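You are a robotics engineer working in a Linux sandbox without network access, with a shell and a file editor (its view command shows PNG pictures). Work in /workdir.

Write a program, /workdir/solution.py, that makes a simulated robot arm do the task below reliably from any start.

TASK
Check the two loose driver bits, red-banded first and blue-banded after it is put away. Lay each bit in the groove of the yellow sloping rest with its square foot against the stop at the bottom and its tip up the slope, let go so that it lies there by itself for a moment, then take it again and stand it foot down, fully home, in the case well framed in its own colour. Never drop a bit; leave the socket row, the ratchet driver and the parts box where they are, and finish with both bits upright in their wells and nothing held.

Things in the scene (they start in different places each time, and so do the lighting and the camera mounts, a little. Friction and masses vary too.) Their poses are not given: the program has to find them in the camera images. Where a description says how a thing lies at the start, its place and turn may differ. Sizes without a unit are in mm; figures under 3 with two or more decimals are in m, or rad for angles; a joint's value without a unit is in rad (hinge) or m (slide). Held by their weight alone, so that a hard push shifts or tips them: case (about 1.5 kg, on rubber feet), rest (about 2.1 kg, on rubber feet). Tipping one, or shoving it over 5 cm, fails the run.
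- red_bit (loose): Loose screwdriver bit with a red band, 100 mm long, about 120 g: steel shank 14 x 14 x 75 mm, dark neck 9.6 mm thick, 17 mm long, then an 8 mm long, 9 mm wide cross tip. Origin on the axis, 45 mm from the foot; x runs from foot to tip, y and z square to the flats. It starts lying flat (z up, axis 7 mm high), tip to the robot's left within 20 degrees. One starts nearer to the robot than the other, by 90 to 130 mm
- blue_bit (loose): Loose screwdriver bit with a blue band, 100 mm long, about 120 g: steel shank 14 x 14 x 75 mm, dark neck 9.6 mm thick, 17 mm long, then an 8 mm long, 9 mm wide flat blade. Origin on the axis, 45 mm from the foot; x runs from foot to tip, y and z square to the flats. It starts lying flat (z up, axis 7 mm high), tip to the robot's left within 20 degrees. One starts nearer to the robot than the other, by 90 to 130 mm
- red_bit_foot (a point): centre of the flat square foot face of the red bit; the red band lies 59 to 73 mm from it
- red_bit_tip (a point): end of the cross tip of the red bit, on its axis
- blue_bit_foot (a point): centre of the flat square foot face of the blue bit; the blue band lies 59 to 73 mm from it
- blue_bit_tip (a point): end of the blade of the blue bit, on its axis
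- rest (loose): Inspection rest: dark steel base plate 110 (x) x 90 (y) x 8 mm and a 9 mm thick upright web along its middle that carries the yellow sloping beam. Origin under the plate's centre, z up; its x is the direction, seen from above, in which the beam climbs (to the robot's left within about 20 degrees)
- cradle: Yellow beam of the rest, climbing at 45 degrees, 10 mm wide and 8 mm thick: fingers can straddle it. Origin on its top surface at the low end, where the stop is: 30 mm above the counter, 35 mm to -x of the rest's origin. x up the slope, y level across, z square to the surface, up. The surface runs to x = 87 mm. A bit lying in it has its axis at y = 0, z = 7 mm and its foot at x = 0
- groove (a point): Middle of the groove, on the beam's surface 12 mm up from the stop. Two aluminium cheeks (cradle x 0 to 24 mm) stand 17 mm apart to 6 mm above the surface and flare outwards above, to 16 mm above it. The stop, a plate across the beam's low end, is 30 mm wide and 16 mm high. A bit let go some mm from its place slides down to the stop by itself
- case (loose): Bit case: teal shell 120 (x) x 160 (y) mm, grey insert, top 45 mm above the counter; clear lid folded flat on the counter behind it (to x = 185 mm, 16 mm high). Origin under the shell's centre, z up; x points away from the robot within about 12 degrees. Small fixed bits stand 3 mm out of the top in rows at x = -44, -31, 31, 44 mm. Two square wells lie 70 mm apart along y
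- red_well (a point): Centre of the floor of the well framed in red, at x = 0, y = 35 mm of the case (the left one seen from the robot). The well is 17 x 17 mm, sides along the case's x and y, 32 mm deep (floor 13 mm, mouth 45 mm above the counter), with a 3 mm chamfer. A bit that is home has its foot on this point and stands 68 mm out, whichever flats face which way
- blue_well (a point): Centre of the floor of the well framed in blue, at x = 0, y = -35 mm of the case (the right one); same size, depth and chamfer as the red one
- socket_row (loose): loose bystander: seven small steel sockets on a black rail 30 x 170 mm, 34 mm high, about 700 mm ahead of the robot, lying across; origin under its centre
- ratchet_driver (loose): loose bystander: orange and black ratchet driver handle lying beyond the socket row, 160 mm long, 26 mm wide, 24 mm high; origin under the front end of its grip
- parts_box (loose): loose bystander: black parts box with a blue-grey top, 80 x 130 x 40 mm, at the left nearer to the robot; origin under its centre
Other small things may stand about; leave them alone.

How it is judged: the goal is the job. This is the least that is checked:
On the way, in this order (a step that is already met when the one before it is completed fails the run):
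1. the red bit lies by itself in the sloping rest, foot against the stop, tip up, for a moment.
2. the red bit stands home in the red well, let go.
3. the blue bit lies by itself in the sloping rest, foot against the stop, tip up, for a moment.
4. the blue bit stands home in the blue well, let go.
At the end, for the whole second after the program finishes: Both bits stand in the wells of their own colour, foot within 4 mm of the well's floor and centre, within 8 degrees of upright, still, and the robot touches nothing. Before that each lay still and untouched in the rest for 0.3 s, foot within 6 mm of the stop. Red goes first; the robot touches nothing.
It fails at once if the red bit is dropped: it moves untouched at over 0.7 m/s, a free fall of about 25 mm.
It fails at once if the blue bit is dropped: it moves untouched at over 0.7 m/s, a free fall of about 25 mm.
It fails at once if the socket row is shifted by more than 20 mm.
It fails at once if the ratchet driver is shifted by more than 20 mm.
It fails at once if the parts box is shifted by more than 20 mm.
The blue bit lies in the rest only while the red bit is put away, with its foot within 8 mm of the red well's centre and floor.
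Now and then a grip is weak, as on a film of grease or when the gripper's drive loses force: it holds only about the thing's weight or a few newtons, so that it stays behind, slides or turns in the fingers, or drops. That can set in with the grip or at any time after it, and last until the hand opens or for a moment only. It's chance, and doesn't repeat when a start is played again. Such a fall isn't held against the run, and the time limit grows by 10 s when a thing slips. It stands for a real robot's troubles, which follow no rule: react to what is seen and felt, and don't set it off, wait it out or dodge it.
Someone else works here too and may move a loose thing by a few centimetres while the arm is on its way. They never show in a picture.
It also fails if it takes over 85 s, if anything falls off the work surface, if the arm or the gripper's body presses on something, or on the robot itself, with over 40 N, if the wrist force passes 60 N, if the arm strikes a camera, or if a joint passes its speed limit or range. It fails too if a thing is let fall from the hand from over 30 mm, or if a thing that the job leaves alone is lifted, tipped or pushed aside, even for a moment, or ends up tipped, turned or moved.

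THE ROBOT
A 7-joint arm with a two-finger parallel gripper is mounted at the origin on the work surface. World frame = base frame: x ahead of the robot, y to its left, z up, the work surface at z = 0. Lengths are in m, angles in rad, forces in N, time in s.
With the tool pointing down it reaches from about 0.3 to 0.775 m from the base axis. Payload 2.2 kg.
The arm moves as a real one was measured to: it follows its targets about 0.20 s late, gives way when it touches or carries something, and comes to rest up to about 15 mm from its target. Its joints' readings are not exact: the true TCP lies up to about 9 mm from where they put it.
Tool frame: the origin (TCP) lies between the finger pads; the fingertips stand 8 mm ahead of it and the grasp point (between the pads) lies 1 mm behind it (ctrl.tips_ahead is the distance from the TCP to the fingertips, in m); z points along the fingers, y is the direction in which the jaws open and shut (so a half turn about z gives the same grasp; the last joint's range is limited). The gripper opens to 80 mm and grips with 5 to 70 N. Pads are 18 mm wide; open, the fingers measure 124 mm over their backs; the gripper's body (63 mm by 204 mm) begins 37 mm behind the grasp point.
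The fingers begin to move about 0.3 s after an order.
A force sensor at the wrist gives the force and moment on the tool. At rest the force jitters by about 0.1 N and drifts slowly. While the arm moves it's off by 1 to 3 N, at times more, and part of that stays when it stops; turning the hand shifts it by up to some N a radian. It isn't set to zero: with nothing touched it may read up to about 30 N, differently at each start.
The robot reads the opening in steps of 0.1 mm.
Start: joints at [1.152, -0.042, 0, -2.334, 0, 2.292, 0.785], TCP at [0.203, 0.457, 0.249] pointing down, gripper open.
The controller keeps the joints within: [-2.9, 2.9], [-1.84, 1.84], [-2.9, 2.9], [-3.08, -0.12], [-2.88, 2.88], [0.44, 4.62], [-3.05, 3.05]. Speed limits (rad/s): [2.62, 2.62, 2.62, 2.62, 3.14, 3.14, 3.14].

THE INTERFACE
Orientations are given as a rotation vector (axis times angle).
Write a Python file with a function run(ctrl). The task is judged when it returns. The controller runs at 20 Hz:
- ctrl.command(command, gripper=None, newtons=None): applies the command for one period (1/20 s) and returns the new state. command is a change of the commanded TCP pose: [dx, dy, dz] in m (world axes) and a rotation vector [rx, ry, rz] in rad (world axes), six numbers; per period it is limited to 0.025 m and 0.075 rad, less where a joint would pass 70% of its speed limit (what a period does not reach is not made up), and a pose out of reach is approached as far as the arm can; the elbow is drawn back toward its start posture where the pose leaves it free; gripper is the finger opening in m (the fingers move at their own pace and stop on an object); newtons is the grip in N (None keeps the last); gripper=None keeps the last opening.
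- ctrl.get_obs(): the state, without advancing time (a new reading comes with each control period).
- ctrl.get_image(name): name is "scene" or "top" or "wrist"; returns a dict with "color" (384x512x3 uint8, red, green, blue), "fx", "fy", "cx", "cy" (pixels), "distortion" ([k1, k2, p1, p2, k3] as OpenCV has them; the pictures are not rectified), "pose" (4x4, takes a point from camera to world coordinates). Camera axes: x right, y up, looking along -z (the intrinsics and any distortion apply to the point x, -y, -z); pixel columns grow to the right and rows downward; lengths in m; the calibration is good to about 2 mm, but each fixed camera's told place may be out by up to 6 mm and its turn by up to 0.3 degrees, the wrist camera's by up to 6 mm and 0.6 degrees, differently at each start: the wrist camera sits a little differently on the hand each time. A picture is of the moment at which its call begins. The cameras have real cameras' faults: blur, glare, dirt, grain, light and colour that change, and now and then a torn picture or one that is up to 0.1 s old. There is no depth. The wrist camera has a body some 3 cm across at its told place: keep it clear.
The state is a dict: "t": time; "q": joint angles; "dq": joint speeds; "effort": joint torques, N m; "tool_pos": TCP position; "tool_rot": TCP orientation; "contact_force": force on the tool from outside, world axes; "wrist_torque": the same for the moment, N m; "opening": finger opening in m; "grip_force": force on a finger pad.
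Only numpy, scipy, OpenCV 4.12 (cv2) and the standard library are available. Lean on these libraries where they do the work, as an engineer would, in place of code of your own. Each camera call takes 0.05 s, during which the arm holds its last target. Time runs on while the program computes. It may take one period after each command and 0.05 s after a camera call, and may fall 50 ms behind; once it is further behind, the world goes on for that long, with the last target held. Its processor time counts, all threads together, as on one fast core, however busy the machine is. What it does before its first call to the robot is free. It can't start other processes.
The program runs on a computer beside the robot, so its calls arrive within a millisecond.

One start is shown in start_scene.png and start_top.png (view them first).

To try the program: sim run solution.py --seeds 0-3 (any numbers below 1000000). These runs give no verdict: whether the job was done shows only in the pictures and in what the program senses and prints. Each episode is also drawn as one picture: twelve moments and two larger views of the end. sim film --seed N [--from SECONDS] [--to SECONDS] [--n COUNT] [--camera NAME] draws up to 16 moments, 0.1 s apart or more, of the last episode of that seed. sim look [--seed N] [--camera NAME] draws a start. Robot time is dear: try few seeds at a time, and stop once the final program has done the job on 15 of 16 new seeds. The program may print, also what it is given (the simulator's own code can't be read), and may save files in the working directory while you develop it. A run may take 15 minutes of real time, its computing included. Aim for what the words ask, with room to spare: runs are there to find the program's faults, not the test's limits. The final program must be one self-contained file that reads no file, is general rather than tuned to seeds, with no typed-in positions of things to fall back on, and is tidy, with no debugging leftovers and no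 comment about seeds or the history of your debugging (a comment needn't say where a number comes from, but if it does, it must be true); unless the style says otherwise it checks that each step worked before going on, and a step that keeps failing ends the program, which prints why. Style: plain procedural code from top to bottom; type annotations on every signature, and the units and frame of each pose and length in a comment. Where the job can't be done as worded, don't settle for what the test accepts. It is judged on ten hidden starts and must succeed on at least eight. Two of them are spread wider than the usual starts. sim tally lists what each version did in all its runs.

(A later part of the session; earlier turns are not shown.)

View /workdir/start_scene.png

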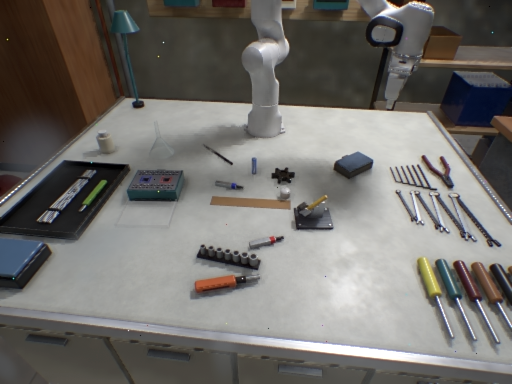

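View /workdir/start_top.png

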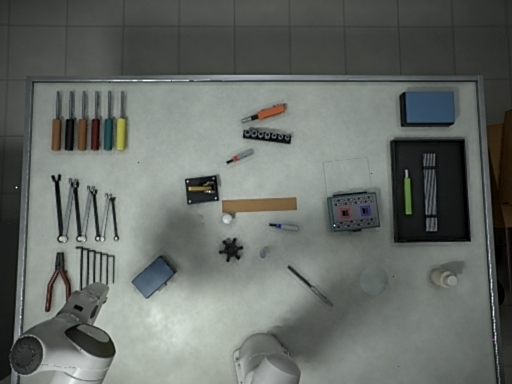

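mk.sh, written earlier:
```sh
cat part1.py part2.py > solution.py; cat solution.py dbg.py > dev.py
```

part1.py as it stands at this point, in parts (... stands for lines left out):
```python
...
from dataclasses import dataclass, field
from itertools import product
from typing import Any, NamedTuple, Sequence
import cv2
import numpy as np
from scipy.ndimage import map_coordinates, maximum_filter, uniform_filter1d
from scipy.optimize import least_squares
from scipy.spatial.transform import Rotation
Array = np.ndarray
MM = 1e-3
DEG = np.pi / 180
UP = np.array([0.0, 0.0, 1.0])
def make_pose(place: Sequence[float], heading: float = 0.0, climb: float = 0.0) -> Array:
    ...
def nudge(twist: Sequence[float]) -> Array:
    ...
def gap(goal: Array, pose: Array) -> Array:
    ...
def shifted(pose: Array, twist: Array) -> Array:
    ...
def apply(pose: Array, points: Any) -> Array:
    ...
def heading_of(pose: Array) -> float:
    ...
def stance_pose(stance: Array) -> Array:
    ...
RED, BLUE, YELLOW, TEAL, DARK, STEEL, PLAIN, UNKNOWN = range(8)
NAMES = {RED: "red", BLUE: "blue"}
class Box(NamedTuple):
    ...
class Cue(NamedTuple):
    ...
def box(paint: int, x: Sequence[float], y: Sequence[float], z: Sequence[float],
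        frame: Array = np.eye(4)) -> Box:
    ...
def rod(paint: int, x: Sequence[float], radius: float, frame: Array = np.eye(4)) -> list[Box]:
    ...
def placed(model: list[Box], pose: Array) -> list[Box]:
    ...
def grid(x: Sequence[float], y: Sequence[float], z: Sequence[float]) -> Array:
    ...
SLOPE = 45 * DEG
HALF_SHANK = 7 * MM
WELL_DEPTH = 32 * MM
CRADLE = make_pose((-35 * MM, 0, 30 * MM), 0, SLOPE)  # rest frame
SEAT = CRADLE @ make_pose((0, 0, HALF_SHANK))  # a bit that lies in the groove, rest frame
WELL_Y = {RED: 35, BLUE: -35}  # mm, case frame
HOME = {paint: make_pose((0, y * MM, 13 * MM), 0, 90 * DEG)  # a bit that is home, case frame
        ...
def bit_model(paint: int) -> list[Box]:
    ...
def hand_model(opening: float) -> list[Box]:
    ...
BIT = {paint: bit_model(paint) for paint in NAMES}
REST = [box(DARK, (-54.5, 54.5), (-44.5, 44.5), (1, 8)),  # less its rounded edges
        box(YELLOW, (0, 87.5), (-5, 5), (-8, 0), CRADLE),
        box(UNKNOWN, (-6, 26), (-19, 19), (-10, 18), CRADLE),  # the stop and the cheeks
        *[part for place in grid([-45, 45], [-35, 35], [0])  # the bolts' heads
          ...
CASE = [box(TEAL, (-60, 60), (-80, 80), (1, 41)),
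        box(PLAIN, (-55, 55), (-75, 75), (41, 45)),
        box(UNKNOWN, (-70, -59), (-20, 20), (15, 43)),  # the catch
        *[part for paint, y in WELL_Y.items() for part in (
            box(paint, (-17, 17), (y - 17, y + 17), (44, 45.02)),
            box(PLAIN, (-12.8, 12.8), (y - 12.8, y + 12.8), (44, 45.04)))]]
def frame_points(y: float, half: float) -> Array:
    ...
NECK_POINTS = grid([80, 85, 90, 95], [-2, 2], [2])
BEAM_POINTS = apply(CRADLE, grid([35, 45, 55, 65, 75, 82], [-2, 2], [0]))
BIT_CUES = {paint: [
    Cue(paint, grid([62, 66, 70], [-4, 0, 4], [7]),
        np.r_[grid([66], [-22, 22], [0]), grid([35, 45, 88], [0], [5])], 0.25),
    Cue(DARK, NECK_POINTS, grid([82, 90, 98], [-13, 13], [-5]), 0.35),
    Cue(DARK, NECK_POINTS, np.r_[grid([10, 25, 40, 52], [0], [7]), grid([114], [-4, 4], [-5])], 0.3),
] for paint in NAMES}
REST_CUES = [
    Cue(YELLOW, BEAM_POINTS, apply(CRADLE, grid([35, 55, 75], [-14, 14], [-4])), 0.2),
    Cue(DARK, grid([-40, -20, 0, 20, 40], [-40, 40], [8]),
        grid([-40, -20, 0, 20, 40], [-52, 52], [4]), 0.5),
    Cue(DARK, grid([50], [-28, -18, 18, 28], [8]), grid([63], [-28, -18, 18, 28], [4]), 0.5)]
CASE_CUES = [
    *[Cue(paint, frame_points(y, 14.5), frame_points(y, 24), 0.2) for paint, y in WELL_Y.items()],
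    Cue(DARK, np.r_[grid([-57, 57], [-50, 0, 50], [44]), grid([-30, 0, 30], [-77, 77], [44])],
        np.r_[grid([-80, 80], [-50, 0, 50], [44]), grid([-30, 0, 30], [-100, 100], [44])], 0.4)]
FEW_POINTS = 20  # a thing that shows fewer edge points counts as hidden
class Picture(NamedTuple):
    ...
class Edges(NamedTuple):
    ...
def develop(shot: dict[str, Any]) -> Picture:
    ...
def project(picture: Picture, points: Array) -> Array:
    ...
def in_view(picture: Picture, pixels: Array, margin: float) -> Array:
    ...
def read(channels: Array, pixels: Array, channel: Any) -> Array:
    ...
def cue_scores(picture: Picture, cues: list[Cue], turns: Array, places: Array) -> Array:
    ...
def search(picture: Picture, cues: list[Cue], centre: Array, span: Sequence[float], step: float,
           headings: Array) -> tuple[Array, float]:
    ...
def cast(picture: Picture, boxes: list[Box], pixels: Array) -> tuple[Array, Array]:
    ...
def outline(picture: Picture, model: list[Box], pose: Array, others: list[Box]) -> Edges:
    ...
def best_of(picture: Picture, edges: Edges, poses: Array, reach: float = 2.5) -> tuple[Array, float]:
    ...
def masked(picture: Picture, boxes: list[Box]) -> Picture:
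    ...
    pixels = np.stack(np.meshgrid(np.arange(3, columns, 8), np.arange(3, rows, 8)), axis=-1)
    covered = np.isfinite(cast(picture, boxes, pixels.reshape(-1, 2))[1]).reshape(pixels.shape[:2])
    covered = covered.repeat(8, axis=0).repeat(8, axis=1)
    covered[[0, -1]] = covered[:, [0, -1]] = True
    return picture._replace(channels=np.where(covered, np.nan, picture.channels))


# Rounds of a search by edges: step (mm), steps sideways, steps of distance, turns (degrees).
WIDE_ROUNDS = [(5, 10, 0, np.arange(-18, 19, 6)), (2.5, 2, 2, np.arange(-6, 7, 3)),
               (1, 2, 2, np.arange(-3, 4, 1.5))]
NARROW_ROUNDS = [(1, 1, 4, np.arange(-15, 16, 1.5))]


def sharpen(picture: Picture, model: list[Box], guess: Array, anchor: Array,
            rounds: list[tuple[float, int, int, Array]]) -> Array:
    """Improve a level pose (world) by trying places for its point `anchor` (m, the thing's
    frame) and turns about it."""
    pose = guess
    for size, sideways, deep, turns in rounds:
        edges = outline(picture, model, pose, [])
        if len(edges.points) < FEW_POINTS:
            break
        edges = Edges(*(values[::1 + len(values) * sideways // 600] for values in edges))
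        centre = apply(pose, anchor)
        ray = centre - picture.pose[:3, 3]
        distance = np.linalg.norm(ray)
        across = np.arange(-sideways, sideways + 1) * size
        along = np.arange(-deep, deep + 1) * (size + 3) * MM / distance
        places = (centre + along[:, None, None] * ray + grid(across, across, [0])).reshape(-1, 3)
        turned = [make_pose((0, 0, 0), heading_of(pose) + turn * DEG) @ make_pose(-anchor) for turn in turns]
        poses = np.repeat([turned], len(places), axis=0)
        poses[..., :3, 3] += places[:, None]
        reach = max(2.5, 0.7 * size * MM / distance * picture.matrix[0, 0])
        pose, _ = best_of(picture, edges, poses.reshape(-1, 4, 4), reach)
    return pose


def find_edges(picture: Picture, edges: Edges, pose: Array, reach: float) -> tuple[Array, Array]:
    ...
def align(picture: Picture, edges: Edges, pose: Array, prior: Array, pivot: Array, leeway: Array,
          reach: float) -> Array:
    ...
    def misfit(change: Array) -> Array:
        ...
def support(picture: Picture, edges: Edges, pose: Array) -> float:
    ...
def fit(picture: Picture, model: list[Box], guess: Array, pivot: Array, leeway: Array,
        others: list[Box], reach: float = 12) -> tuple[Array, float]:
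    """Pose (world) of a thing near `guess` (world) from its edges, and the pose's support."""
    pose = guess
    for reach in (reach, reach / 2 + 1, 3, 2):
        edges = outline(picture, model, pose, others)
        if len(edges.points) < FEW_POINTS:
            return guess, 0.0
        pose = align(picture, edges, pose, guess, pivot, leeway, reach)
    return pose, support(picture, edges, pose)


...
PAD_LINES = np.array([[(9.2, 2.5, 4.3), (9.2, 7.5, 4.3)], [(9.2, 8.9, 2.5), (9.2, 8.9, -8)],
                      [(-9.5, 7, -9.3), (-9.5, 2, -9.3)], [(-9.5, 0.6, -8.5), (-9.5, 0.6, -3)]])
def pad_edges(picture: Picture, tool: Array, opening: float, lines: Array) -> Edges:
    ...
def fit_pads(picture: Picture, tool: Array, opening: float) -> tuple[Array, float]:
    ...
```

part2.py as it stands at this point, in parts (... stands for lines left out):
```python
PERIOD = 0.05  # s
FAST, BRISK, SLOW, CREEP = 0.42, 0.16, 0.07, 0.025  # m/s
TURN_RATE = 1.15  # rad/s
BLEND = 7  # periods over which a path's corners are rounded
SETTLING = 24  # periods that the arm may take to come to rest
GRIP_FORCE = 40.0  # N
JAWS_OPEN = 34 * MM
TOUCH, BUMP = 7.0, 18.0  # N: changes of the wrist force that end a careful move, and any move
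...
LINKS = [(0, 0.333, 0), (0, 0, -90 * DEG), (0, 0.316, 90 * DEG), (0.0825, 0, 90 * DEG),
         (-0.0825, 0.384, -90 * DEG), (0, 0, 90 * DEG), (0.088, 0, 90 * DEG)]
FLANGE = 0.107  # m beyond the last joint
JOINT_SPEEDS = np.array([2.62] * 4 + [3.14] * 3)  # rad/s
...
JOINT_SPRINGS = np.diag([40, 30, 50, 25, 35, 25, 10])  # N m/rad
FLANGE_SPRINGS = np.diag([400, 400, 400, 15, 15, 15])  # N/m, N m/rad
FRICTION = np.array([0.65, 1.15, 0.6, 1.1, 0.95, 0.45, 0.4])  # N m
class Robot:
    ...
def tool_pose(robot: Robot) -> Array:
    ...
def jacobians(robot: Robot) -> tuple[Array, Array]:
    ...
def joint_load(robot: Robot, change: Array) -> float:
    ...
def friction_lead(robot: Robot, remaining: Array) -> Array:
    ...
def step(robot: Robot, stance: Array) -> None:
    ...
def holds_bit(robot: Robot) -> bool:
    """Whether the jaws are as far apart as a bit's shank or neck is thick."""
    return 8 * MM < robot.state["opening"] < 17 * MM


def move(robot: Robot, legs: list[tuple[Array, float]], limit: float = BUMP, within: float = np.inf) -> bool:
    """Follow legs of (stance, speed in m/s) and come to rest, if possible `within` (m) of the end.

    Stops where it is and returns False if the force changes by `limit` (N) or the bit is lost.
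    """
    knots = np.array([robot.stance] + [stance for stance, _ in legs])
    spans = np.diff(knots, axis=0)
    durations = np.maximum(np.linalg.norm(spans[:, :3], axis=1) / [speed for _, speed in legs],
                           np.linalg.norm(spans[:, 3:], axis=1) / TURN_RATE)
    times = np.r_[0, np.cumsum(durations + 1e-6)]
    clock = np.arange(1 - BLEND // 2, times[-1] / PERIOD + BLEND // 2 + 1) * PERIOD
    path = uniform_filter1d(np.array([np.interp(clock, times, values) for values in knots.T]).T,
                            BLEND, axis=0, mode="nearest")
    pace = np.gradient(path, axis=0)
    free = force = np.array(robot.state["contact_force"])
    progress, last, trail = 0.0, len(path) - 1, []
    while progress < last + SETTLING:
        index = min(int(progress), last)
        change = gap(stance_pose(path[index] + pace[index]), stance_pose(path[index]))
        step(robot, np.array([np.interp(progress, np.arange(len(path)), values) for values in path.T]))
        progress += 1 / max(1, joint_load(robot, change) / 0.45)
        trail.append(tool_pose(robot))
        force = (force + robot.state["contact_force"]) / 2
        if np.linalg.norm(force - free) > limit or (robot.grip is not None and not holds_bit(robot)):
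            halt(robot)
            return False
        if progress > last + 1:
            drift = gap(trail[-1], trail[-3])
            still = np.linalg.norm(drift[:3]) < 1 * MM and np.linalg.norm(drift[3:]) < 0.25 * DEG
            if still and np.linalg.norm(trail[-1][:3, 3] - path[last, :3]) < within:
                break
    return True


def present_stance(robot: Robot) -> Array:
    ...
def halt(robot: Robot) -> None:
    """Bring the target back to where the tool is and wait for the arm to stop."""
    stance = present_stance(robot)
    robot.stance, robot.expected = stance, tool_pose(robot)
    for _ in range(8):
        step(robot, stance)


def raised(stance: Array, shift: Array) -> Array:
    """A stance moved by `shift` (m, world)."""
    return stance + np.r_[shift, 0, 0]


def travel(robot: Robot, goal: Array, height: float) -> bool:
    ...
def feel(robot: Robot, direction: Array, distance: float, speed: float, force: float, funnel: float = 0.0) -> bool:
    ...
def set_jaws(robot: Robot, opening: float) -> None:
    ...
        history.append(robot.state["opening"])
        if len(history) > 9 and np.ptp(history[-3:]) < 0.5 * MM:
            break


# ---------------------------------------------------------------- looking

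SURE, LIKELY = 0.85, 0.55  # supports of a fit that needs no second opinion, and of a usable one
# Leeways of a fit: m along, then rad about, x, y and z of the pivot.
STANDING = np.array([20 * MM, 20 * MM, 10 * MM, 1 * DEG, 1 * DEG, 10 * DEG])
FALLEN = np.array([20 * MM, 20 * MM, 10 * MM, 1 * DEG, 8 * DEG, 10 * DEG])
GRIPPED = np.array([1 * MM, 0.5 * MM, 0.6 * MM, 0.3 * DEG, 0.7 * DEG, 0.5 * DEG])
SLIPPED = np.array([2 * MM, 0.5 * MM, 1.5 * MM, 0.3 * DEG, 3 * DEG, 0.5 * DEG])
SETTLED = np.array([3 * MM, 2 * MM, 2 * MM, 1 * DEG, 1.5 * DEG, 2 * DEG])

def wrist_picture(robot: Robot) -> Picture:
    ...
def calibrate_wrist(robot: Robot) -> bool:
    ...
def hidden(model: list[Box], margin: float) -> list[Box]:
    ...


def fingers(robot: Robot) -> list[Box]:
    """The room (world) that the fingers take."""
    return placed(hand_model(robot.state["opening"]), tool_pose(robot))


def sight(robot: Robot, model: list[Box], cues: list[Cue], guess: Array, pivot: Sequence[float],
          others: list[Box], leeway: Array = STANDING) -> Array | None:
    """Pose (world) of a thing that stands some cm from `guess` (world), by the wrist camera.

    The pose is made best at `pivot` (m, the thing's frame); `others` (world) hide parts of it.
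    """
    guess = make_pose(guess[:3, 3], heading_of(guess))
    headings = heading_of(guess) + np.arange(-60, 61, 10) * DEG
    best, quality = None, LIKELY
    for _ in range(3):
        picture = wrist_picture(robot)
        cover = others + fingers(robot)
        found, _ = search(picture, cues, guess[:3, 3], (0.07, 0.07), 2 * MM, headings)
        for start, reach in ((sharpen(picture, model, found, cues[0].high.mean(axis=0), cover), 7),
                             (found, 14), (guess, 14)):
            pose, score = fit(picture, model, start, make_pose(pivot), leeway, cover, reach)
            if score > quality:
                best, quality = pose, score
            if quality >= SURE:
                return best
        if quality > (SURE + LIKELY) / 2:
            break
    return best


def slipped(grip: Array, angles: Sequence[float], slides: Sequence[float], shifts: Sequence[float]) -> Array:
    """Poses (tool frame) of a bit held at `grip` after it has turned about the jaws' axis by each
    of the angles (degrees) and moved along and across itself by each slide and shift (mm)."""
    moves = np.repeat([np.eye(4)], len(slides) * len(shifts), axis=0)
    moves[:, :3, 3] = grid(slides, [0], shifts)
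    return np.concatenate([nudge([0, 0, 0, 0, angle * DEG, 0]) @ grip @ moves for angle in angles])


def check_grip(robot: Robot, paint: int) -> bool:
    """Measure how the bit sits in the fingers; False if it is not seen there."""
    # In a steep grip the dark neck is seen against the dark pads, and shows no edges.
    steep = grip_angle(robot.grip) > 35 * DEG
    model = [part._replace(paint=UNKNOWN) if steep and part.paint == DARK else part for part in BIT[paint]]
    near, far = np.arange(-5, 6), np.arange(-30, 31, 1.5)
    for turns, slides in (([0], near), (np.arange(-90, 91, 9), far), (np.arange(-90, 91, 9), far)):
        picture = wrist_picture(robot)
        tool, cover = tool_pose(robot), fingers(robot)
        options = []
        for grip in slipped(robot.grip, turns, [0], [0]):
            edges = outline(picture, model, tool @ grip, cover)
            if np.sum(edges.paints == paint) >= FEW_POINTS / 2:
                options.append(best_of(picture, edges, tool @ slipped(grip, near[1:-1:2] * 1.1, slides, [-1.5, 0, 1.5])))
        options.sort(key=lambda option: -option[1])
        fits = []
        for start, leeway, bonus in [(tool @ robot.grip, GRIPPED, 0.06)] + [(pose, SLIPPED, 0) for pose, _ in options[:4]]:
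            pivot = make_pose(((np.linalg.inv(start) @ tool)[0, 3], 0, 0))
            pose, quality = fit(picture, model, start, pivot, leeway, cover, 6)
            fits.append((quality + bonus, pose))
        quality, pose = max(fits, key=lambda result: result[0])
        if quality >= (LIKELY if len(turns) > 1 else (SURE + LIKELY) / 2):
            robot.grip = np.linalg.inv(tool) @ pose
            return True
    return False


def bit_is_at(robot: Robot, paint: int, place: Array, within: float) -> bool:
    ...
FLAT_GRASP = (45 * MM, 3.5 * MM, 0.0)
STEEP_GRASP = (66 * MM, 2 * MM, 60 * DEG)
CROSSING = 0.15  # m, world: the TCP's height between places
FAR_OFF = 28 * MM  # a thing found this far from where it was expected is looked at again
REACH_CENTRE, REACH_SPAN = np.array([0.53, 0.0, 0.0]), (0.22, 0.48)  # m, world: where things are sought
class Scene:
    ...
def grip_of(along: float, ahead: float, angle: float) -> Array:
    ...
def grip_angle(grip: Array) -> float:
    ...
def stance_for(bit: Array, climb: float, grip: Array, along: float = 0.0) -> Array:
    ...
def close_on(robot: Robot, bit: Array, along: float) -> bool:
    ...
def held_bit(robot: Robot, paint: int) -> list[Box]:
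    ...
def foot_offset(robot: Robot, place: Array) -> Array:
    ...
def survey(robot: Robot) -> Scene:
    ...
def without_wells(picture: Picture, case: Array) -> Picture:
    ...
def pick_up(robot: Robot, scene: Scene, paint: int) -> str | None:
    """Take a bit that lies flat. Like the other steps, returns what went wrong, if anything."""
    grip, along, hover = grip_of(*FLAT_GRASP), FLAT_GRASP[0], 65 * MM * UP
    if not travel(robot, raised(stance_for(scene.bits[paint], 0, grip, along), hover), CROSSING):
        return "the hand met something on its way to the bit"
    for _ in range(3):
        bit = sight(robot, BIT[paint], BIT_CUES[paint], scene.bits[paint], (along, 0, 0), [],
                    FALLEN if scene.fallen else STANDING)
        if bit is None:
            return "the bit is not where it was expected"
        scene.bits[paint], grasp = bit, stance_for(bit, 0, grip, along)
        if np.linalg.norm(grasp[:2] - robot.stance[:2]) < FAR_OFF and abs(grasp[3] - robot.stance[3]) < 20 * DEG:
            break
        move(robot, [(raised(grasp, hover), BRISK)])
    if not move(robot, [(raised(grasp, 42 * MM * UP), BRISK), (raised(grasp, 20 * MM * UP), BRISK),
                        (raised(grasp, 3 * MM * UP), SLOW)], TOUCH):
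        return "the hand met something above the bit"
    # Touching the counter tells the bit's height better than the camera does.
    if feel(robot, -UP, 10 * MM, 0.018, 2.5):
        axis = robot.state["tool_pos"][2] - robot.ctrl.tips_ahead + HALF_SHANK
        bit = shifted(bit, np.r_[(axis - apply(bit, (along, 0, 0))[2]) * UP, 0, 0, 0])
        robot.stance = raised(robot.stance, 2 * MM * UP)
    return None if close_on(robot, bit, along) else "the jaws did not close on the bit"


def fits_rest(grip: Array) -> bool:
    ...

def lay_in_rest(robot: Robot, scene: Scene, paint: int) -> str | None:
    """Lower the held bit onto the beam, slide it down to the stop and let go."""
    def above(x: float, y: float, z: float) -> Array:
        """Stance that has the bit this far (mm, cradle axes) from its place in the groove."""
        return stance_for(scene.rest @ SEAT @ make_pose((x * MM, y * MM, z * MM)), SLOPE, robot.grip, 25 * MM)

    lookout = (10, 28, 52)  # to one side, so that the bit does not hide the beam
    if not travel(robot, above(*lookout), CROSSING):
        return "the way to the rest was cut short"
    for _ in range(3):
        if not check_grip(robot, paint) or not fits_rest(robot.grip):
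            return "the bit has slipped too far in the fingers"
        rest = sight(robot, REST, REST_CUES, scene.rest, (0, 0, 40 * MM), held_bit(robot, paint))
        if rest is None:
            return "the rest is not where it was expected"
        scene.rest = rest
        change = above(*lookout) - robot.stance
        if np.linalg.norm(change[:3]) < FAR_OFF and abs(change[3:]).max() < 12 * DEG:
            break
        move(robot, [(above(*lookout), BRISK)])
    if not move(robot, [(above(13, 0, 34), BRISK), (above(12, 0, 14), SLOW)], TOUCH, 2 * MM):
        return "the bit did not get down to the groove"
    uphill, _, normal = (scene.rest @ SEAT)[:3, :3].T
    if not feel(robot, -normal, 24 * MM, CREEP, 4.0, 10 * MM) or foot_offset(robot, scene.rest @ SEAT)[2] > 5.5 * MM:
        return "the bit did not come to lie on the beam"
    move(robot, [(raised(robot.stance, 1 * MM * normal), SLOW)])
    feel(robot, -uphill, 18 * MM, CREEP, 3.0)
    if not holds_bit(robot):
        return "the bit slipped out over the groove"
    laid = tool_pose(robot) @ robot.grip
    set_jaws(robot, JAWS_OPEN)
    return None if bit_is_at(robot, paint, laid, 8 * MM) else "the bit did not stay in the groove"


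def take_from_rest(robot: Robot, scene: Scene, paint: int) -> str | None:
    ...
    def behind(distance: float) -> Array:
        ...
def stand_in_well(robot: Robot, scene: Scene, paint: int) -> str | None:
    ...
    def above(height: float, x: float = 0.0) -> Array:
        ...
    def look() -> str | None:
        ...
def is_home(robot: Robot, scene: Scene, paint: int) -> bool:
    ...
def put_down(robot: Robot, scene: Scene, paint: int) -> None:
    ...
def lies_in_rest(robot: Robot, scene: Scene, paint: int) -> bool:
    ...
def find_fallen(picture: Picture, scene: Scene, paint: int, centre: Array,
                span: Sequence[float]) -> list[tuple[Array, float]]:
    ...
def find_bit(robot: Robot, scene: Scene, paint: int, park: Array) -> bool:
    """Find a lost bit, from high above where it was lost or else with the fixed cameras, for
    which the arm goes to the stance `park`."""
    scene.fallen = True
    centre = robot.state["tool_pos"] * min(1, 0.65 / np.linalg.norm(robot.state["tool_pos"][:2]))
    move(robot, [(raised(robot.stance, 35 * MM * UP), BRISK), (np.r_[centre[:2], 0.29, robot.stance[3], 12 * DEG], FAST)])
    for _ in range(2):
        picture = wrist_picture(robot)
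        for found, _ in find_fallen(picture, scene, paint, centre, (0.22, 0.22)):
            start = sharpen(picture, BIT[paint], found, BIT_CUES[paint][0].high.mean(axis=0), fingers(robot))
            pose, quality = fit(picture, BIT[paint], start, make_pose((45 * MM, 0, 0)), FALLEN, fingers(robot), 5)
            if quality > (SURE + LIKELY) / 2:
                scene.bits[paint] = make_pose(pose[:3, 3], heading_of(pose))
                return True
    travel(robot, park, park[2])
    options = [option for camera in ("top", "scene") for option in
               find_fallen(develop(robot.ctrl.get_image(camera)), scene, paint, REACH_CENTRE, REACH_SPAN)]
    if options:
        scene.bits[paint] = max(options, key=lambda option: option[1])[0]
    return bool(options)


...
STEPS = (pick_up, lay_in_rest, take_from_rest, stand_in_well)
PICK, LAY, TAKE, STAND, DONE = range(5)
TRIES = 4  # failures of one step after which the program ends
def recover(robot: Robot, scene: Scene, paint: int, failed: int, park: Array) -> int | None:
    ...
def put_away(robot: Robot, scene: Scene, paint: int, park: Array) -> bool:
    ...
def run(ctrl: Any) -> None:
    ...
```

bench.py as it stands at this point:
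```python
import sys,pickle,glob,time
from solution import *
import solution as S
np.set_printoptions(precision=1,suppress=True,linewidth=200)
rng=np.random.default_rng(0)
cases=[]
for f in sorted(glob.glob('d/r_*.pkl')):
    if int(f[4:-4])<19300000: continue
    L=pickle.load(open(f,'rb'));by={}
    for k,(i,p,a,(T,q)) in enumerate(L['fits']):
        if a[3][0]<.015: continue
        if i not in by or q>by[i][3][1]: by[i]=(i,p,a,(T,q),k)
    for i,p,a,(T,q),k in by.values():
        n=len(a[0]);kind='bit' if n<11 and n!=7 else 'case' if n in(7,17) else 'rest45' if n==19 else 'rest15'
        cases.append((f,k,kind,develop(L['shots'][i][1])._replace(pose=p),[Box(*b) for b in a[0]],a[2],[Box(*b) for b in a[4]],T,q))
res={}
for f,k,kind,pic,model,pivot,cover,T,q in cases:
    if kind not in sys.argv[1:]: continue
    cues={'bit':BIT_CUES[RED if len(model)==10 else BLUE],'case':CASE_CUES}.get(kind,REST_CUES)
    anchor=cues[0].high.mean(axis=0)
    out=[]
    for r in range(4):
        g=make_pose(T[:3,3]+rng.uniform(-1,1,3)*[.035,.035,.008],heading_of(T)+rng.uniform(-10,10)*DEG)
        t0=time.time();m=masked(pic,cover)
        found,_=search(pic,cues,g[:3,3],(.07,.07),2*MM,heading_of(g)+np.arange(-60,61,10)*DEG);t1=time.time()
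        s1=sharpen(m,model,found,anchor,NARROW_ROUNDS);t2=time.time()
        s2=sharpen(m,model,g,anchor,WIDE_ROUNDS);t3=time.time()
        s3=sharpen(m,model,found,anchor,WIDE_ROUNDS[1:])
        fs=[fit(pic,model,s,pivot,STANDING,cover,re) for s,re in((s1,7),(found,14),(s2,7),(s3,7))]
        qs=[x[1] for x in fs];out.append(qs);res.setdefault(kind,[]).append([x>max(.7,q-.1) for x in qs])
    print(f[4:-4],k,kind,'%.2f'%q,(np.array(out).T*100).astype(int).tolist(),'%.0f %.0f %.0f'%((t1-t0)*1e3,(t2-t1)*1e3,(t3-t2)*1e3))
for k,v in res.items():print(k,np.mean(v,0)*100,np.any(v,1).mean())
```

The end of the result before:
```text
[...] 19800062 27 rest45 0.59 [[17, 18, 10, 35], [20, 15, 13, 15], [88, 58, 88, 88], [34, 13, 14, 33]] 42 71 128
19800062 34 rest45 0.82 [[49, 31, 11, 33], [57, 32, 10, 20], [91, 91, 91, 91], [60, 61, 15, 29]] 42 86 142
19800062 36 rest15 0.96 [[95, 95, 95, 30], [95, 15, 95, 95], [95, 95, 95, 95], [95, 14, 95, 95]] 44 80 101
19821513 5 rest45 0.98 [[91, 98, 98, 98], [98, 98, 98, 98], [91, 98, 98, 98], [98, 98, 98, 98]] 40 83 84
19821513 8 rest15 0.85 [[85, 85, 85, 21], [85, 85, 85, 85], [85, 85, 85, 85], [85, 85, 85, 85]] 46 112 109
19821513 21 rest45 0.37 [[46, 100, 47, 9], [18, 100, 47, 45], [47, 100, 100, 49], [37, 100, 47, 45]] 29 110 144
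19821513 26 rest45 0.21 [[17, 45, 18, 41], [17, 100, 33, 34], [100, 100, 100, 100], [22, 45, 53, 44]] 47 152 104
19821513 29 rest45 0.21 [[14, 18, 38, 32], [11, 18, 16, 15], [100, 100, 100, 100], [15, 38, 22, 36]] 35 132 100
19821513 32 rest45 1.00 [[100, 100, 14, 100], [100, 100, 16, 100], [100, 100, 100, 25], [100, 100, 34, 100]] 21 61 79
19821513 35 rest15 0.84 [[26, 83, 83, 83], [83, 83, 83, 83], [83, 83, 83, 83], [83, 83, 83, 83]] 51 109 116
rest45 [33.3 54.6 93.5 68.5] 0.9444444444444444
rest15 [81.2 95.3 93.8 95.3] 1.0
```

```bash
cd /workdir && OMP_NUM_THREADS=1 python3 bench.py bit case
```

```text
19331790 0 bit 0.84 [[83, 83, 83, 83], [78, 83, 83, 83], [83, 83, 83, 83], [83, 83, 83, 83]] 33 65 92
19331790 12 case 1.00 [[99, 99, 99, 99], [99, 99, 99, 99], [99, 99, 99, 99], [99, 99, 99, 99]] 36 116 78
19331790 15 case 0.96 [[96, 96, 96, 96], [96, 96, 96, 96], [96, 96, 96, 96], [96, 96, 96, 96]] 34 90 69
19331790 17 bit 0.72 [[72, 72, 72, 72], [72, 72, 72, 72], [72, 72, 73, 72], [72, 72, 72, 72]] 24 50 64
19331790 29 case 0.98 [[98, 98, 98, 98], [98, 98, 98, 98], [98, 98, 98, 98], [98, 98, 98, 98]] 31 108 75
19331790 32 case 0.94 [[94, 94, 94, 94], [94, 94, 94, 94], [94, 94, 94, 94], [94, 94, 94, 94]] 30 86 61
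19331939 1 bit 0.83 [[83, 83, 83, 83], [82, 82, 83, 83], [82, 83, 83, 83], [83, 83, 83, 83]] 25 67 79
19331939 11 case 1.00 [[100, 100, 100, 100], [100, 100, 100, 100], [100, 100, 100, 100], [100, 100, 100, 100]] 37 99 60
19331939 14 case 1.00 [[100, 100, 100, 100], [100, 100, 100, 100], [100, 100, 100, 100], [100, 100, 100, 100]] 34 79 61
19331939 16 bit 0.88 [[88, 88, 88, 88], [88, 88, 88, 87], [87, 88, 88, 87], [88, 88, 88, 87]] 23 48 59
19331939 27 case 1.00 [[100, 100, 100, 100], [100, 100, 100, 100], [100, 100, 100, 100], [100, 100, 100, 100]] 34 92 63
19331939 30 case 1.00 [[100, 100, 100, 100], [100, 100, 100, 100], [100, 100, 100, 100], [100, 100, 100, 100]] 30 72 63
19341541 0 bit 0.86 [[86, 86, 86, 86], [85, 85, 86, 85], [86, 86, 86, 86], [86, 86, 86, 86]] 23 45 58
19341541 8 case 0.97 [[97, 97, 97, 97], [97, 97, 97, 97], [97, 97, 97, 97], [97, 97, 97, 97]] 30 85 60
19341541 11 case 0.98 [[98, 98, 98, 98], [98, 98, 98, 98], [98, 98, 98, 98], [98, 98, 98, 98]] 32 75 55
19341541 13 bit 0.97 [[97, 97, 97, 97], [97, 97, 96, 97], [97, 97, 96, 97], [97, 97, 97, 97]] 22 46 58
19341541 24 case 0.97 [[96, 96, 96, 96], [96, 96, 96, 96], [96, 96, 96, 96], [96, 96, 96, 96]] 37 82 56
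19341541 27 case 0.96 [[95, 95, 95, 95], [95, 95, 95, 95], [95, 95, 95, 95], [95, 95, 95, 95]] 28 289 64
19365393 0 bit 0.88 [[87, 86, 86, 89], [87, 87, 87, 87], [87, 87, 87, 89], [86, 86, 87, 86]] 24 42 59
19365393 12 case 1.00 [[99, 99, 99, 99], [99, 99, 99, 99], [99, 99, 99, 99], [99, 99, 99, 99]] 31 101 65
19365393 15 case 1.00 [[100, 100, 100, 100], [100, 100, 100, 100], [100, 100, 100, 100], [100, 100, 100, 100]] 35 212 60
19365393 17 bit 0.85 [[84, 84, 84, 84], [85, 85, 85, 84], [84, 84, 84, 84], [84, 84, 84, 84]] 23 41 57
19365393 33 case 1.00 [[100, 100, 100, 100], [100, 100, 100, 100], [100, 100, 100, 100], [100, 100, 100, 100]] 36 92 61
19365393 36 case 0.98 [[98, 98, 98, 98], [98, 98, 98, 98], [98, 98, 98, 98], [98, 98, 98, 98]] 25 73 55
19365393 39 case 1.00 [[100, 100, 100, 100], [100, 100, 100, 100], [100, 100, 100, 100], [100, 100, 100, 100]] 34 89 63
19365393 42 case 0.97 [[97, 97, 97, 97], [97, 97, 97, 97], [97, 97, 97, 97], [97, 97, 97, 97]] 33 1163 63
19783451 0 bit 0.82 [[81, 81, 81, 81], [80, 80, 81, 81], [81, 81, 81, 81], [81, 81, 81, 81]] 22 42 63
19783451 11 case 0.99 [[99, 99, 99, 99], [99, 99, 99, 99], [99, 99, 99, 99], [99, 99, 99, 99]] 27 88 61
19783451 14 case 0.99 [[99, 99, 99, 99], [99, 99, 99, 99], [99, 99, 99, 99], [99, 99, 99, 99]] 26 76 54
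19783451 16 bit 0.93 [[92, 92, 92, 92], [92, 92, 92, 92], [92, 92, 92, 92], [92, 92, 92, 92]] 22 42 58
19783451 36 case 1.00 [[99, 99, 99, 99], [99, 99, 99, 99], [99, 99, 99, 99], [99, 99, 99, 99]] 23 136 56
19783451 39 case 0.95 [[94, 94, 94, 94], [94, 94, 94, 94], [94, 94, 94, 94], [94, 94, 94, 94]] 30 72 59
19794889 0 bit 0.91 [[91, 91, 91, 91], [89, 91, 84, 89], [91, 91, 91, 91], [91, 91, 91, 91]] 23 45 53
19794889 13 case 0.97 [[96, 97, 96, 96], [96, 97, 97, 97], [96, 96, 97, 96], [97, 97, 96, 96]] 27 98 63
19794889 16 case 1.00 [[100, 100, 100, 100], [100, 100, 100, 100], [100, 100, 100, 100], [100, 100, 100, 100]] 29 119 57
19794889 18 bit 0.92 [[91, 91, 92, 92], [79, 79, 79, 42], [92, 91, 91, 91], [67, 67, 66, 43]] 22 51 53
19794889 32 case 0.96 [[96, 96, 96, 96], [95, 95, 95, 95], [96, 96, 96, 96], [96, 96, 96, 96]] 28 86 58
19794889 35 case 0.98 [[97, 97, 97, 97], [97, 97, 97, 97], [97, 97, 97, 97], [97, 97, 97, 97]] 31 76 53
19800062 1 bit 0.82 [[81, 81, 81, 81], [81, 81, 81, 80], [81, 81, 38, 81], [81, 81, 81, 81]] 24 44 57
19800062 13 case 0.96 [[96, 96, 96, 96], [96, 96, 96, 96], [96, 96, 96, 96], [96, 96, 96, 96]] 31 147 64
19800062 16 case 0.96 [[95, 95, 95, 95], [95, 95, 95, 95], [95, 95, 95, 95], [95, 95, 95, 95]] 33 77 55
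19800062 18 bit 0.88 [[87, 88, 87, 88], [88, 87, 87, 87], [87, 87, 88, 87], [87, 87, 87, 87]] 23 40 55
19800062 39 case 0.99 [[98, 98, 98, 98], [98, 98, 98, 98], [98, 98, 98, 98], [98, 98, 98, 98]] 29 138 59
19800062 42 case 0.97 [[96, 96, 96, 96], [96, 96, 96, 96], [96, 96, 96, 96], [96, 96, 96, 96]] 34 70 55
19821513 0 bit 0.95 [[94, 94, 94, 94], [94, 94, 93, 94], [94, 94, 94, 94], [94, 94, 94, 94]] 23 41 54
19821513 1 bit 0.94 [[93, 94, 93, 93], [94, 94, 94, 94], [92, 93, 93, 92], [93, 93, 93, 93]] 22 46 59
19821513 2 bit 0.86 [[86, 85, 86, 86], [86, 85, 85, 86], [86, 86, 86, 86], [86, 86, 85, 86]] 22 43 56
19821513 11 case 0.96 [[95, 95, 95, 95], [95, 95, 95, 95], [95, 95, 95, 95], [95, 95, 95, 95]] 37 134 64
19821513 14 case 0.95 [[95, 95, 95, 95], [95, 95, 95, 95], [95, 95, 95, 95], [95, 95, 95, 95]] 25 76 59
19821513 17 bit 0.80 [[79, 79, 79, 79], [79, 79, 79, 79], [79, 79, 79, 79], [79, 79, 79, 79]] 22 44 55
19821513 39 case 0.99 [[98, 98, 98, 98], [98, 98, 98, 98], [98, 98, 98, 98], [98, 98, 98, 98]] 34 90 59
19821513 42 case 0.95 [[95, 95, 95, 95], [95, 95, 94, 95], [95, 95, 95, 95], [95, 95, 95, 95]] 30 81 53
bit [100.   94.4  98.6  94.4] 1.0
case [100. 100. 100. 100.] 1.0
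```

```bash
cd /workdir && python3 - <<'E'
s=open('part1.py').read()
a=s.index('# Rounds of a search by edges');b=s.index('        edges = outline(picture, model, pose, [])')
s=s[:a]+'''def sharpen(picture: Picture, model: list[Box], guess: Array, anchor: Array, span: float) -> Array:
    """Improve a level pose (world) by its edges, coarse to fine: try places for the point `anchor`
    (m, the thing's frame) within `span` (m) and turns about it."""
    pose = guess
    # Each round: step in mm, steps sideways, steps toward the camera, turns in degrees.
    for size, sideways, deep, turns in ((5, round(span / (5 * MM)), 0, np.arange(-18, 19, 6)),
                                        (2.5, 2, 2, np.arange(-6, 7, 3)), (1, 2, 2, np.arange(-3, 4, 1.5))):
'''+s[b:]
s=s.replace('''    """Pose (world) of a thing near `guess` (world) from its edges, and the pose's support."""
    pose = guess
    for reach in (reach, reach / 2 + 1, 3, 2):
        edges = outline(picture, model, pose, others)
        if len(edges.points) < FEW_POINTS:
            return guess, 0.0
        pose = align(picture, edges, pose, guess, pivot, leeway, reach)
''','''    """Pose (world) of a thing whose edges lie within `reach` pixels of where `guess` (world) has
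    them, and the pose's support. `pivot`, `leeway` and `others` are as in align and outline."""
    pose = guess
    for pixels in (reach, reach / 2 + 1, 3, 2):
        edges = outline(picture, model, pose, others)
        if len(edges.points) < FEW_POINTS:
            return guess, 0.0
        pose = align(picture, edges, pose, guess, pivot, leeway, pixels)
''')
open('part1.py','w').write(s)
s=open('part2.py').read()
s=s.replace('''SURE, LIKELY = 0.85, 0.55  # supports of a fit that needs no second opinion, and of a usable one
''','''SURE, FAIR, LIKELY = 0.85, 0.7, 0.55  # supports of a fit
''').replace('(SURE + LIKELY) / 2','FAIR')
a=s.index('def sight(');b=s.index('def slipped(')
s=s[:a]+'''def sight(robot: Robot, model: list[Box], cues: list[Cue], guess: Array, pivot: Sequence[float],
          others: list[Box], least: float = FAIR, leeway: Array = STANDING) -> Array | None:
    """Pose (world) of a thing that stands some cm from `guess` (world), by the wrist camera;
    None if no fit has the `least` support.

    The pose is made best at `pivot` (m, the thing's frame); `others` (world) hide parts of it.
    """
    guess = make_pose(guess[:3, 3], heading_of(guess))
    headings, anchor = heading_of(guess) + np.arange(-60, 61, 10) * DEG, cues[0].high.mean(axis=0)
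    best, quality = None, least
    for _ in range(3):
        picture = wrist_picture(robot)
        cover = others + fingers(robot)
        visible = masked(picture, cover)
        by_colour, _ = search(picture, cues, guess[:3, 3], (0.07, 0.07), 2 * MM, headings)
        for centre, span in ((guess, 50 * MM), (by_colour, 10 * MM)):
            start = sharpen(visible, model, centre, anchor, span)
            pose, score = fit(picture, model, start, make_pose(pivot), leeway, cover, 8)
            if score > quality:
                best, quality = pose, score
            if quality >= SURE:
                return best
        if quality > FAIR:
            break
    return best


'''+s[b:]
s=s.replace('''(along, 0, 0), [],
                    FALLEN if''','''(along, 0, 0), [], LIKELY,
                    FALLEN if''')
s=s.replace('BIT_CUES[paint][0].high.mean(axis=0), fingers(robot))','BIT_CUES[paint][0].high.mean(axis=0), 5 * MM)')
s=s.replace('''        if np.linalg.norm(force - free) > limit or (robot.grip is not None and not holds_bit(robot)):
            halt(robot)
            return False
''','''        bumped = np.linalg.norm(force - free) > limit
        if bumped or (robot.grip is not None and not holds_bit(robot)):
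            halt(robot, present_stance(robot) if bumped else robot.stance)
            return False
''')
a=s.index('def halt(');b=s.index('def raised(')
s=s[:a]+'''def halt(robot: Robot, stance: Array) -> None:
    """Let the arm come to rest at a stance, without learning a trim from the way there."""
    for _ in range(8):
        robot.expected = tool_pose(robot)
        step(robot, stance)


'''+s[b:]
s=s.replace("    Stops where it is and returns False if the force changes by `limit` (N) or the bit is lost.","    Stops and returns False if the force changes by `limit` (N) or the bit is lost.")
s=s.replace('''    lookout = (10, 28, 52)  # to one side, so that the bit does not hide the beam
    if not travel(robot, above(*lookout), CROSSING):
        return "the way to the rest was cut short"
    for _ in range(3):
        if not check_grip(robot, paint) or not fits_rest(robot.grip):
            return "the bit has slipped too far in the fingers"
        rest = sight(robot, REST, REST_CUES, scene.rest, (0, 0, 40 * MM), held_bit(robot, paint))
        if rest is None:
            return "the rest is not where it was expected"
        scene.rest = rest
        change = above(*lookout) - robot.stance
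        if np.linalg.norm(change[:3]) < FAR_OFF and abs(change[3:]).max() < 12 * DEG:
            break
        move(robot, [(above(*lookout), BRISK)])
''','''    # The lookouts are to one side, so that the bit does not hide the beam.
    lookouts = [(10, 33, 52), (10, 33, 56), (0, -15, 75), (0, 45, 85)]
    if not travel(robot, above(*lookouts[0]), CROSSING):
        return "the way to the rest was cut short"
    for lookout in lookouts:
        if lookout != lookouts[0] and not move(robot, [(above(*lookout), BRISK)]):
            return "the way over the rest was cut short"
        if not check_grip(robot, paint) or not fits_rest(robot.grip):
            return "the bit has slipped too far in the fingers"
        rest = sight(robot, REST, REST_CUES, scene.rest, (0, 0, 40 * MM), held_bit(robot, paint))
        if rest is not None:
            scene.rest = rest
            change = above(*lookout) - robot.stance
            if np.linalg.norm(change[:3]) < FAR_OFF and abs(change[3:]).max() < 12 * DEG:
                break
    else:
        return "the rest is not where it was expected"
''')
open('part2.py','w').write(s)
s=open('bench.py').read()
s=s.replace("anchor,NARROW_ROUNDS)","anchor,.01)").replace("g,anchor,WIDE_ROUNDS)","g,anchor,.05)").replace("        s3=sharpen(m,model,found,anchor,WIDE_ROUNDS[1:])\n","").replace("((s1,7),(found,14),(s2,7),(s3,7))","((s1,8),(s2,8))")
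open('bench.py','w').write(s)
E
sh mk.sh; OMP_NUM_THREADS=1 python3 bench.py bit rest45 rest15 | tail -32
```

```text
19783451 27 rest45 0.52 [[100, 100, 100, 100], [100, 100, 52, 100]] 18 51 61
19783451 31 rest45 1.00 [[100, 100, 100, 100], [100, 100, 100, 100]] 18 50 58
19783451 33 rest15 1.00 [[100, 100, 100, 100], [100, 100, 100, 100]] 19 42 56
19794889 0 bit 0.91 [[91, 91, 91, 91], [91, 91, 91, 91]] 23 39 51
19794889 3 rest45 0.98 [[97, 97, 97, 97], [97, 97, 97, 97]] 20 50 60
19794889 5 rest15 0.87 [[99, 99, 99, 100], [99, 99, 99, 99]] 22 45 57
19794889 18 bit 0.92 [[92, 92, 92, 92], [92, 91, 92, 91]] 22 39 52
19794889 22 rest45 1.00 [[100, 100, 100, 100], [100, 100, 100, 100]] 17 50 60
19794889 24 rest15 1.00 [[100, 100, 100, 100], [100, 100, 100, 100]] 17 42 62
19800062 1 bit 0.82 [[81, 81, 81, 81], [81, 81, 81, 81]] 21 39 51
19800062 6 rest45 0.92 [[89, 90, 88, 88], [88, 88, 89, 90]] 18 47 57
19800062 9 rest15 0.78 [[81, 81, 83, 81], [83, 83, 82, 80]] 21 44 56
19800062 18 bit 0.88 [[87, 87, 87, 87], [87, 87, 88, 87]] 28 47 62
19800062 21 rest45 0.38 [[66, 86, 66, 66], [63, 86, 67, 89]] 23 45 57
19800062 24 rest45 0.61 [[35, 91, 91, 39], [63, 91, 91, 44]] 21 41 56
19800062 27 rest45 0.59 [[39, 58, 59, 37], [59, 88, 88, 52]] 21 43 63
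19800062 34 rest45 0.82 [[91, 91, 91, 91], [91, 91, 91, 91]] 20 48 56
19800062 36 rest15 0.96 [[95, 95, 95, 95], [95, 16, 95, 95]] 21 43 54
19821513 0 bit 0.95 [[94, 95, 94, 94], [94, 94, 94, 94]] 22 40 53
19821513 1 bit 0.94 [[95, 92, 93, 93], [92, 93, 94, 89]] 23 45 61
19821513 2 bit 0.86 [[86, 86, 86, 86], [86, 86, 86, 86]] 21 42 55
19821513 5 rest45 0.98 [[98, 98, 98, 98], [98, 93, 98, 98]] 21 52 62
19821513 8 rest15 0.85 [[85, 85, 85, 85], [85, 85, 85, 85]] 20 42 54
19821513 17 bit 0.80 [[79, 79, 79, 79], [79, 79, 79, 79]] 21 36 50
19821513 21 rest45 0.37 [[48, 100, 100, 100], [47, 100, 100, 100]] 22 49 58
19821513 26 rest45 0.21 [[45, 48, 100, 45], [100, 100, 67, 100]] 36 72 69
19821513 29 rest45 0.21 [[100, 100, 100, 100], [100, 100, 100, 100]] 24 51 64
19821513 32 rest45 1.00 [[100, 100, 100, 100], [100, 100, 100, 100]] 18 46 56
19821513 35 rest15 0.84 [[83, 83, 83, 83], [83, 83, 83, 83]] 23 44 56
bit [100. 100.] 1.0
rest45 [83.3 89.8] 0.9166666666666666
rest15 [100.   92.2] 1.0
```

```bash
cd /workdir && python3 - <<'E'
s=open('bench.py').read()
s=s.replace("        qs=[x[1]","        b=max(fs,key=lambda x:x[1])[0];b=make_pose([b[0,3],b[1,3],g[2,3]],heading_of(b));fs.append(fit(pic,model,sharpen(m,model,b,np.array([.045,0,.008]),.01),pivot,STANDING,cover,8))\n        fs.append(fit(pic,model,sharpen(m,model,g,np.array([.045,0,.008]),.05),pivot,STANDING,cover,8))\n        qs=[x[1]")
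open('bench2.py','w').write(s)
E
OMP_NUM_THREADS=1 python3 bench2.py rest45 rest15| tail -48
```

```text
19331790 6 rest45 0.88 [[88, 88, 88, 88], [88, 88, 88, 88], [88, 88, 88, 88], [88, 88, 88, 88]] 33 73 76
19331790 9 rest15 0.96 [[90, 90, 90, 90], [90, 12, 90, 90], [90, 90, 90, 90], [90, 32, 90, 90]] 26 51 60
19331790 23 rest45 0.92 [[92, 92, 91, 92], [92, 92, 93, 92], [93, 92, 92, 92], [92, 92, 92, 92]] 21 54 65
19331790 26 rest15 0.97 [[100, 100, 100, 100], [17, 100, 100, 100], [100, 100, 100, 100], [100, 100, 100, 100]] 24 48 71
19331939 5 rest45 0.85 [[85, 85, 85, 85], [85, 85, 85, 85], [85, 85, 85, 85], [85, 85, 85, 85]] 39 93 85
19331939 8 rest15 0.98 [[97, 97, 97, 97], [97, 97, 97, 97], [97, 97, 97, 97], [97, 97, 97, 97]] 24 67 119
19331939 21 rest45 0.94 [[93, 92, 93, 92], [92, 88, 93, 93], [92, 93, 93, 92], [93, 93, 91, 92]] 22 55 75
19331939 24 rest15 0.98 [[97, 97, 97, 97], [97, 97, 97, 97], [97, 97, 97, 97], [97, 97, 97, 97]] 26 62 100
19341541 3 rest45 0.99 [[99, 99, 99, 99], [99, 99, 99, 99], [99, 99, 99, 99], [99, 99, 99, 99]] 33 73 126
19341541 5 rest15 1.00 [[100, 100, 100, 100], [100, 100, 100, 100], [100, 100, 100, 100], [100, 100, 100, 100]] 36 79 107
19341541 18 rest45 1.00 [[68, 71, 100, 69], [100, 100, 100, 52], [100, 100, 99, 100], [100, 99, 100, 100]] 47 87 93
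19341541 21 rest15 1.00 [[100, 100, 100, 100], [17, 100, 100, 100], [100, 100, 100, 100], [100, 100, 100, 100]] 25 49 81
19365393 3 rest45 0.98 [[97, 96, 97, 97], [97, 96, 97, 96], [96, 97, 96, 97], [97, 97, 97, 97]] 22 55 83
19365393 6 rest45 0.96 [[98, 98, 96, 98], [98, 98, 98, 98], [98, 96, 96, 96], [98, 98, 98, 98]] 40 96 111
19365393 9 rest15 0.99 [[98, 98, 98, 98], [98, 98, 98, 98], [98, 98, 98, 98], [98, 98, 98, 98]] 23 46 61
19365393 24 rest45 1.00 [[100, 100, 48, 100], [100, 100, 100, 100], [100, 100, 100, 100], [100, 100, 100, 100]] 32 59 92
19365393 27 rest45 1.00 [[99, 99, 99, 99], [99, 99, 99, 99], [99, 99, 99, 99], [99, 99, 99, 99]] 29 80 102
19365393 30 rest15 1.00 [[99, 99, 99, 99], [99, 15, 99, 99], [99, 99, 99, 99], [15, 16, 99, 99]] 43 92 118
19783451 6 rest45 1.00 [[100, 100, 100, 100], [100, 100, 100, 100], [100, 100, 100, 100], [100, 100, 100, 100]] 43 132 112
19783451 8 rest15 1.00 [[100, 100, 100, 100], [100, 100, 100, 100], [100, 100, 100, 100], [100, 100, 100, 100]] 43 80 107
19783451 21 rest45 0.49 [[100, 100, 52, 100], [100, 100, 100, 100], [100, 100, 100, 100], [100, 100, 100, 100]] 44 114 135
19783451 24 rest45 0.53 [[100, 100, 100, 100], [100, 100, 100, 100], [100, 100, 100, 100], [100, 100, 100, 100]] 24 56 72
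19783451 27 rest45 0.52 [[100, 100, 100, 100], [100, 100, 100, 100], [100, 100, 100, 100], [100, 100, 100, 100]] 23 62 74
19783451 31 rest45 1.00 [[100, 100, 100, 100], [100, 100, 100, 100], [100, 100, 100, 100], [100, 100, 100, 100]] 25 75 72
19783451 33 rest15 1.00 [[100, 100, 100, 100], [100, 100, 100, 100], [100, 100, 100, 100], [100, 100, 100, 100]] 44 98 124
19794889 3 rest45 0.98 [[97, 97, 97, 97], [97, 97, 97, 97], [97, 97, 97, 97], [97, 97, 97, 97]] 29 76 91
19794889 5 rest15 0.87 [[99, 99, 99, 100], [99, 99, 99, 100], [100, 99, 99, 99], [99, 99, 99, 99]] 36 68 65
19794889 22 rest45 1.00 [[100, 100, 100, 100], [100, 100, 100, 100], [100, 100, 100, 100], [100, 100, 100, 100]] 44 98 126
19794889 24 rest15 1.00 [[100, 100, 100, 86], [100, 100, 100, 100], [100, 100, 100, 100], [100, 100, 100, 100]] 22 49 67
19800062 6 rest45 0.92 [[88, 89, 90, 90], [92, 89, 88, 88], [90, 90, 90, 89], [91, 92, 88, 92]] 37 88 129
19800062 9 rest15 0.78 [[83, 81, 80, 81], [80, 81, 81, 81], [82, 81, 83, 83], [81, 83, 82, 83]] 34 60 80
19800062 21 rest45 0.38 [[64, 43, 86, 89], [86, 89, 66, 39], [89, 86, 71, 86], [86, 86, 66, 89]] 22 55 63
19800062 24 rest45 0.61 [[43, 91, 91, 91], [91, 91, 91, 91], [91, 91, 91, 91], [91, 91, 91, 91]] 40 68 141
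19800062 27 rest45 0.59 [[57, 88, 42, 54], [88, 59, 88, 88], [88, 88, 88, 88], [88, 88, 88, 88]] 27 57 81
19800062 34 rest45 0.82 [[91, 91, 31, 91], [91, 91, 91, 91], [91, 91, 91, 91], [91, 91, 91, 91]] 33 71 90
19800062 36 rest15 0.96 [[95, 95, 95, 95], [95, 95, 95, 95], [95, 95, 95, 95], [95, 95, 95, 95]] 28 61 91
19821513 5 rest45 0.98 [[98, 98, 98, 98], [93, 98, 98, 98], [98, 98, 98, 98], [98, 98, 98, 98]] 34 73 87
19821513 8 rest15 0.85 [[85, 85, 85, 85], [85, 85, 85, 85], [85, 85, 85, 85], [85, 85, 13, 85]] 35 66 83
19821513 21 rest45 0.37 [[48, 100, 51, 100], [49, 100, 100, 46], [100, 100, 100, 100], [100, 50, 100, 49]] 20 53 75
19821513 26 rest45 0.21 [[100, 100, 100, 100], [100, 100, 100, 100], [100, 100, 100, 100], [100, 100, 100, 100]] 26 58 70
19821513 29 rest45 0.21 [[19, 100, 42, 100], [100, 100, 100, 100], [100, 100, 100, 100], [40, 100, 100, 68]] 25 59 67
19821513 32 rest45 1.00 [[100, 100, 100, 100], [100, 100, 100, 25], [100, 100, 100, 100], [100, 100, 100, 100]] 24 52 71
19821513 35 rest15 0.84 [[83, 83, 83, 83], [83, 83, 83, 83], [83, 83, 83, 83], [83, 83, 83, 83]] 24 41 62
rest45 [ 85.2  93.5 100.   95.4] 1.0
rest15 [ 98.4  93.8 100.   93.8] 1.0
```

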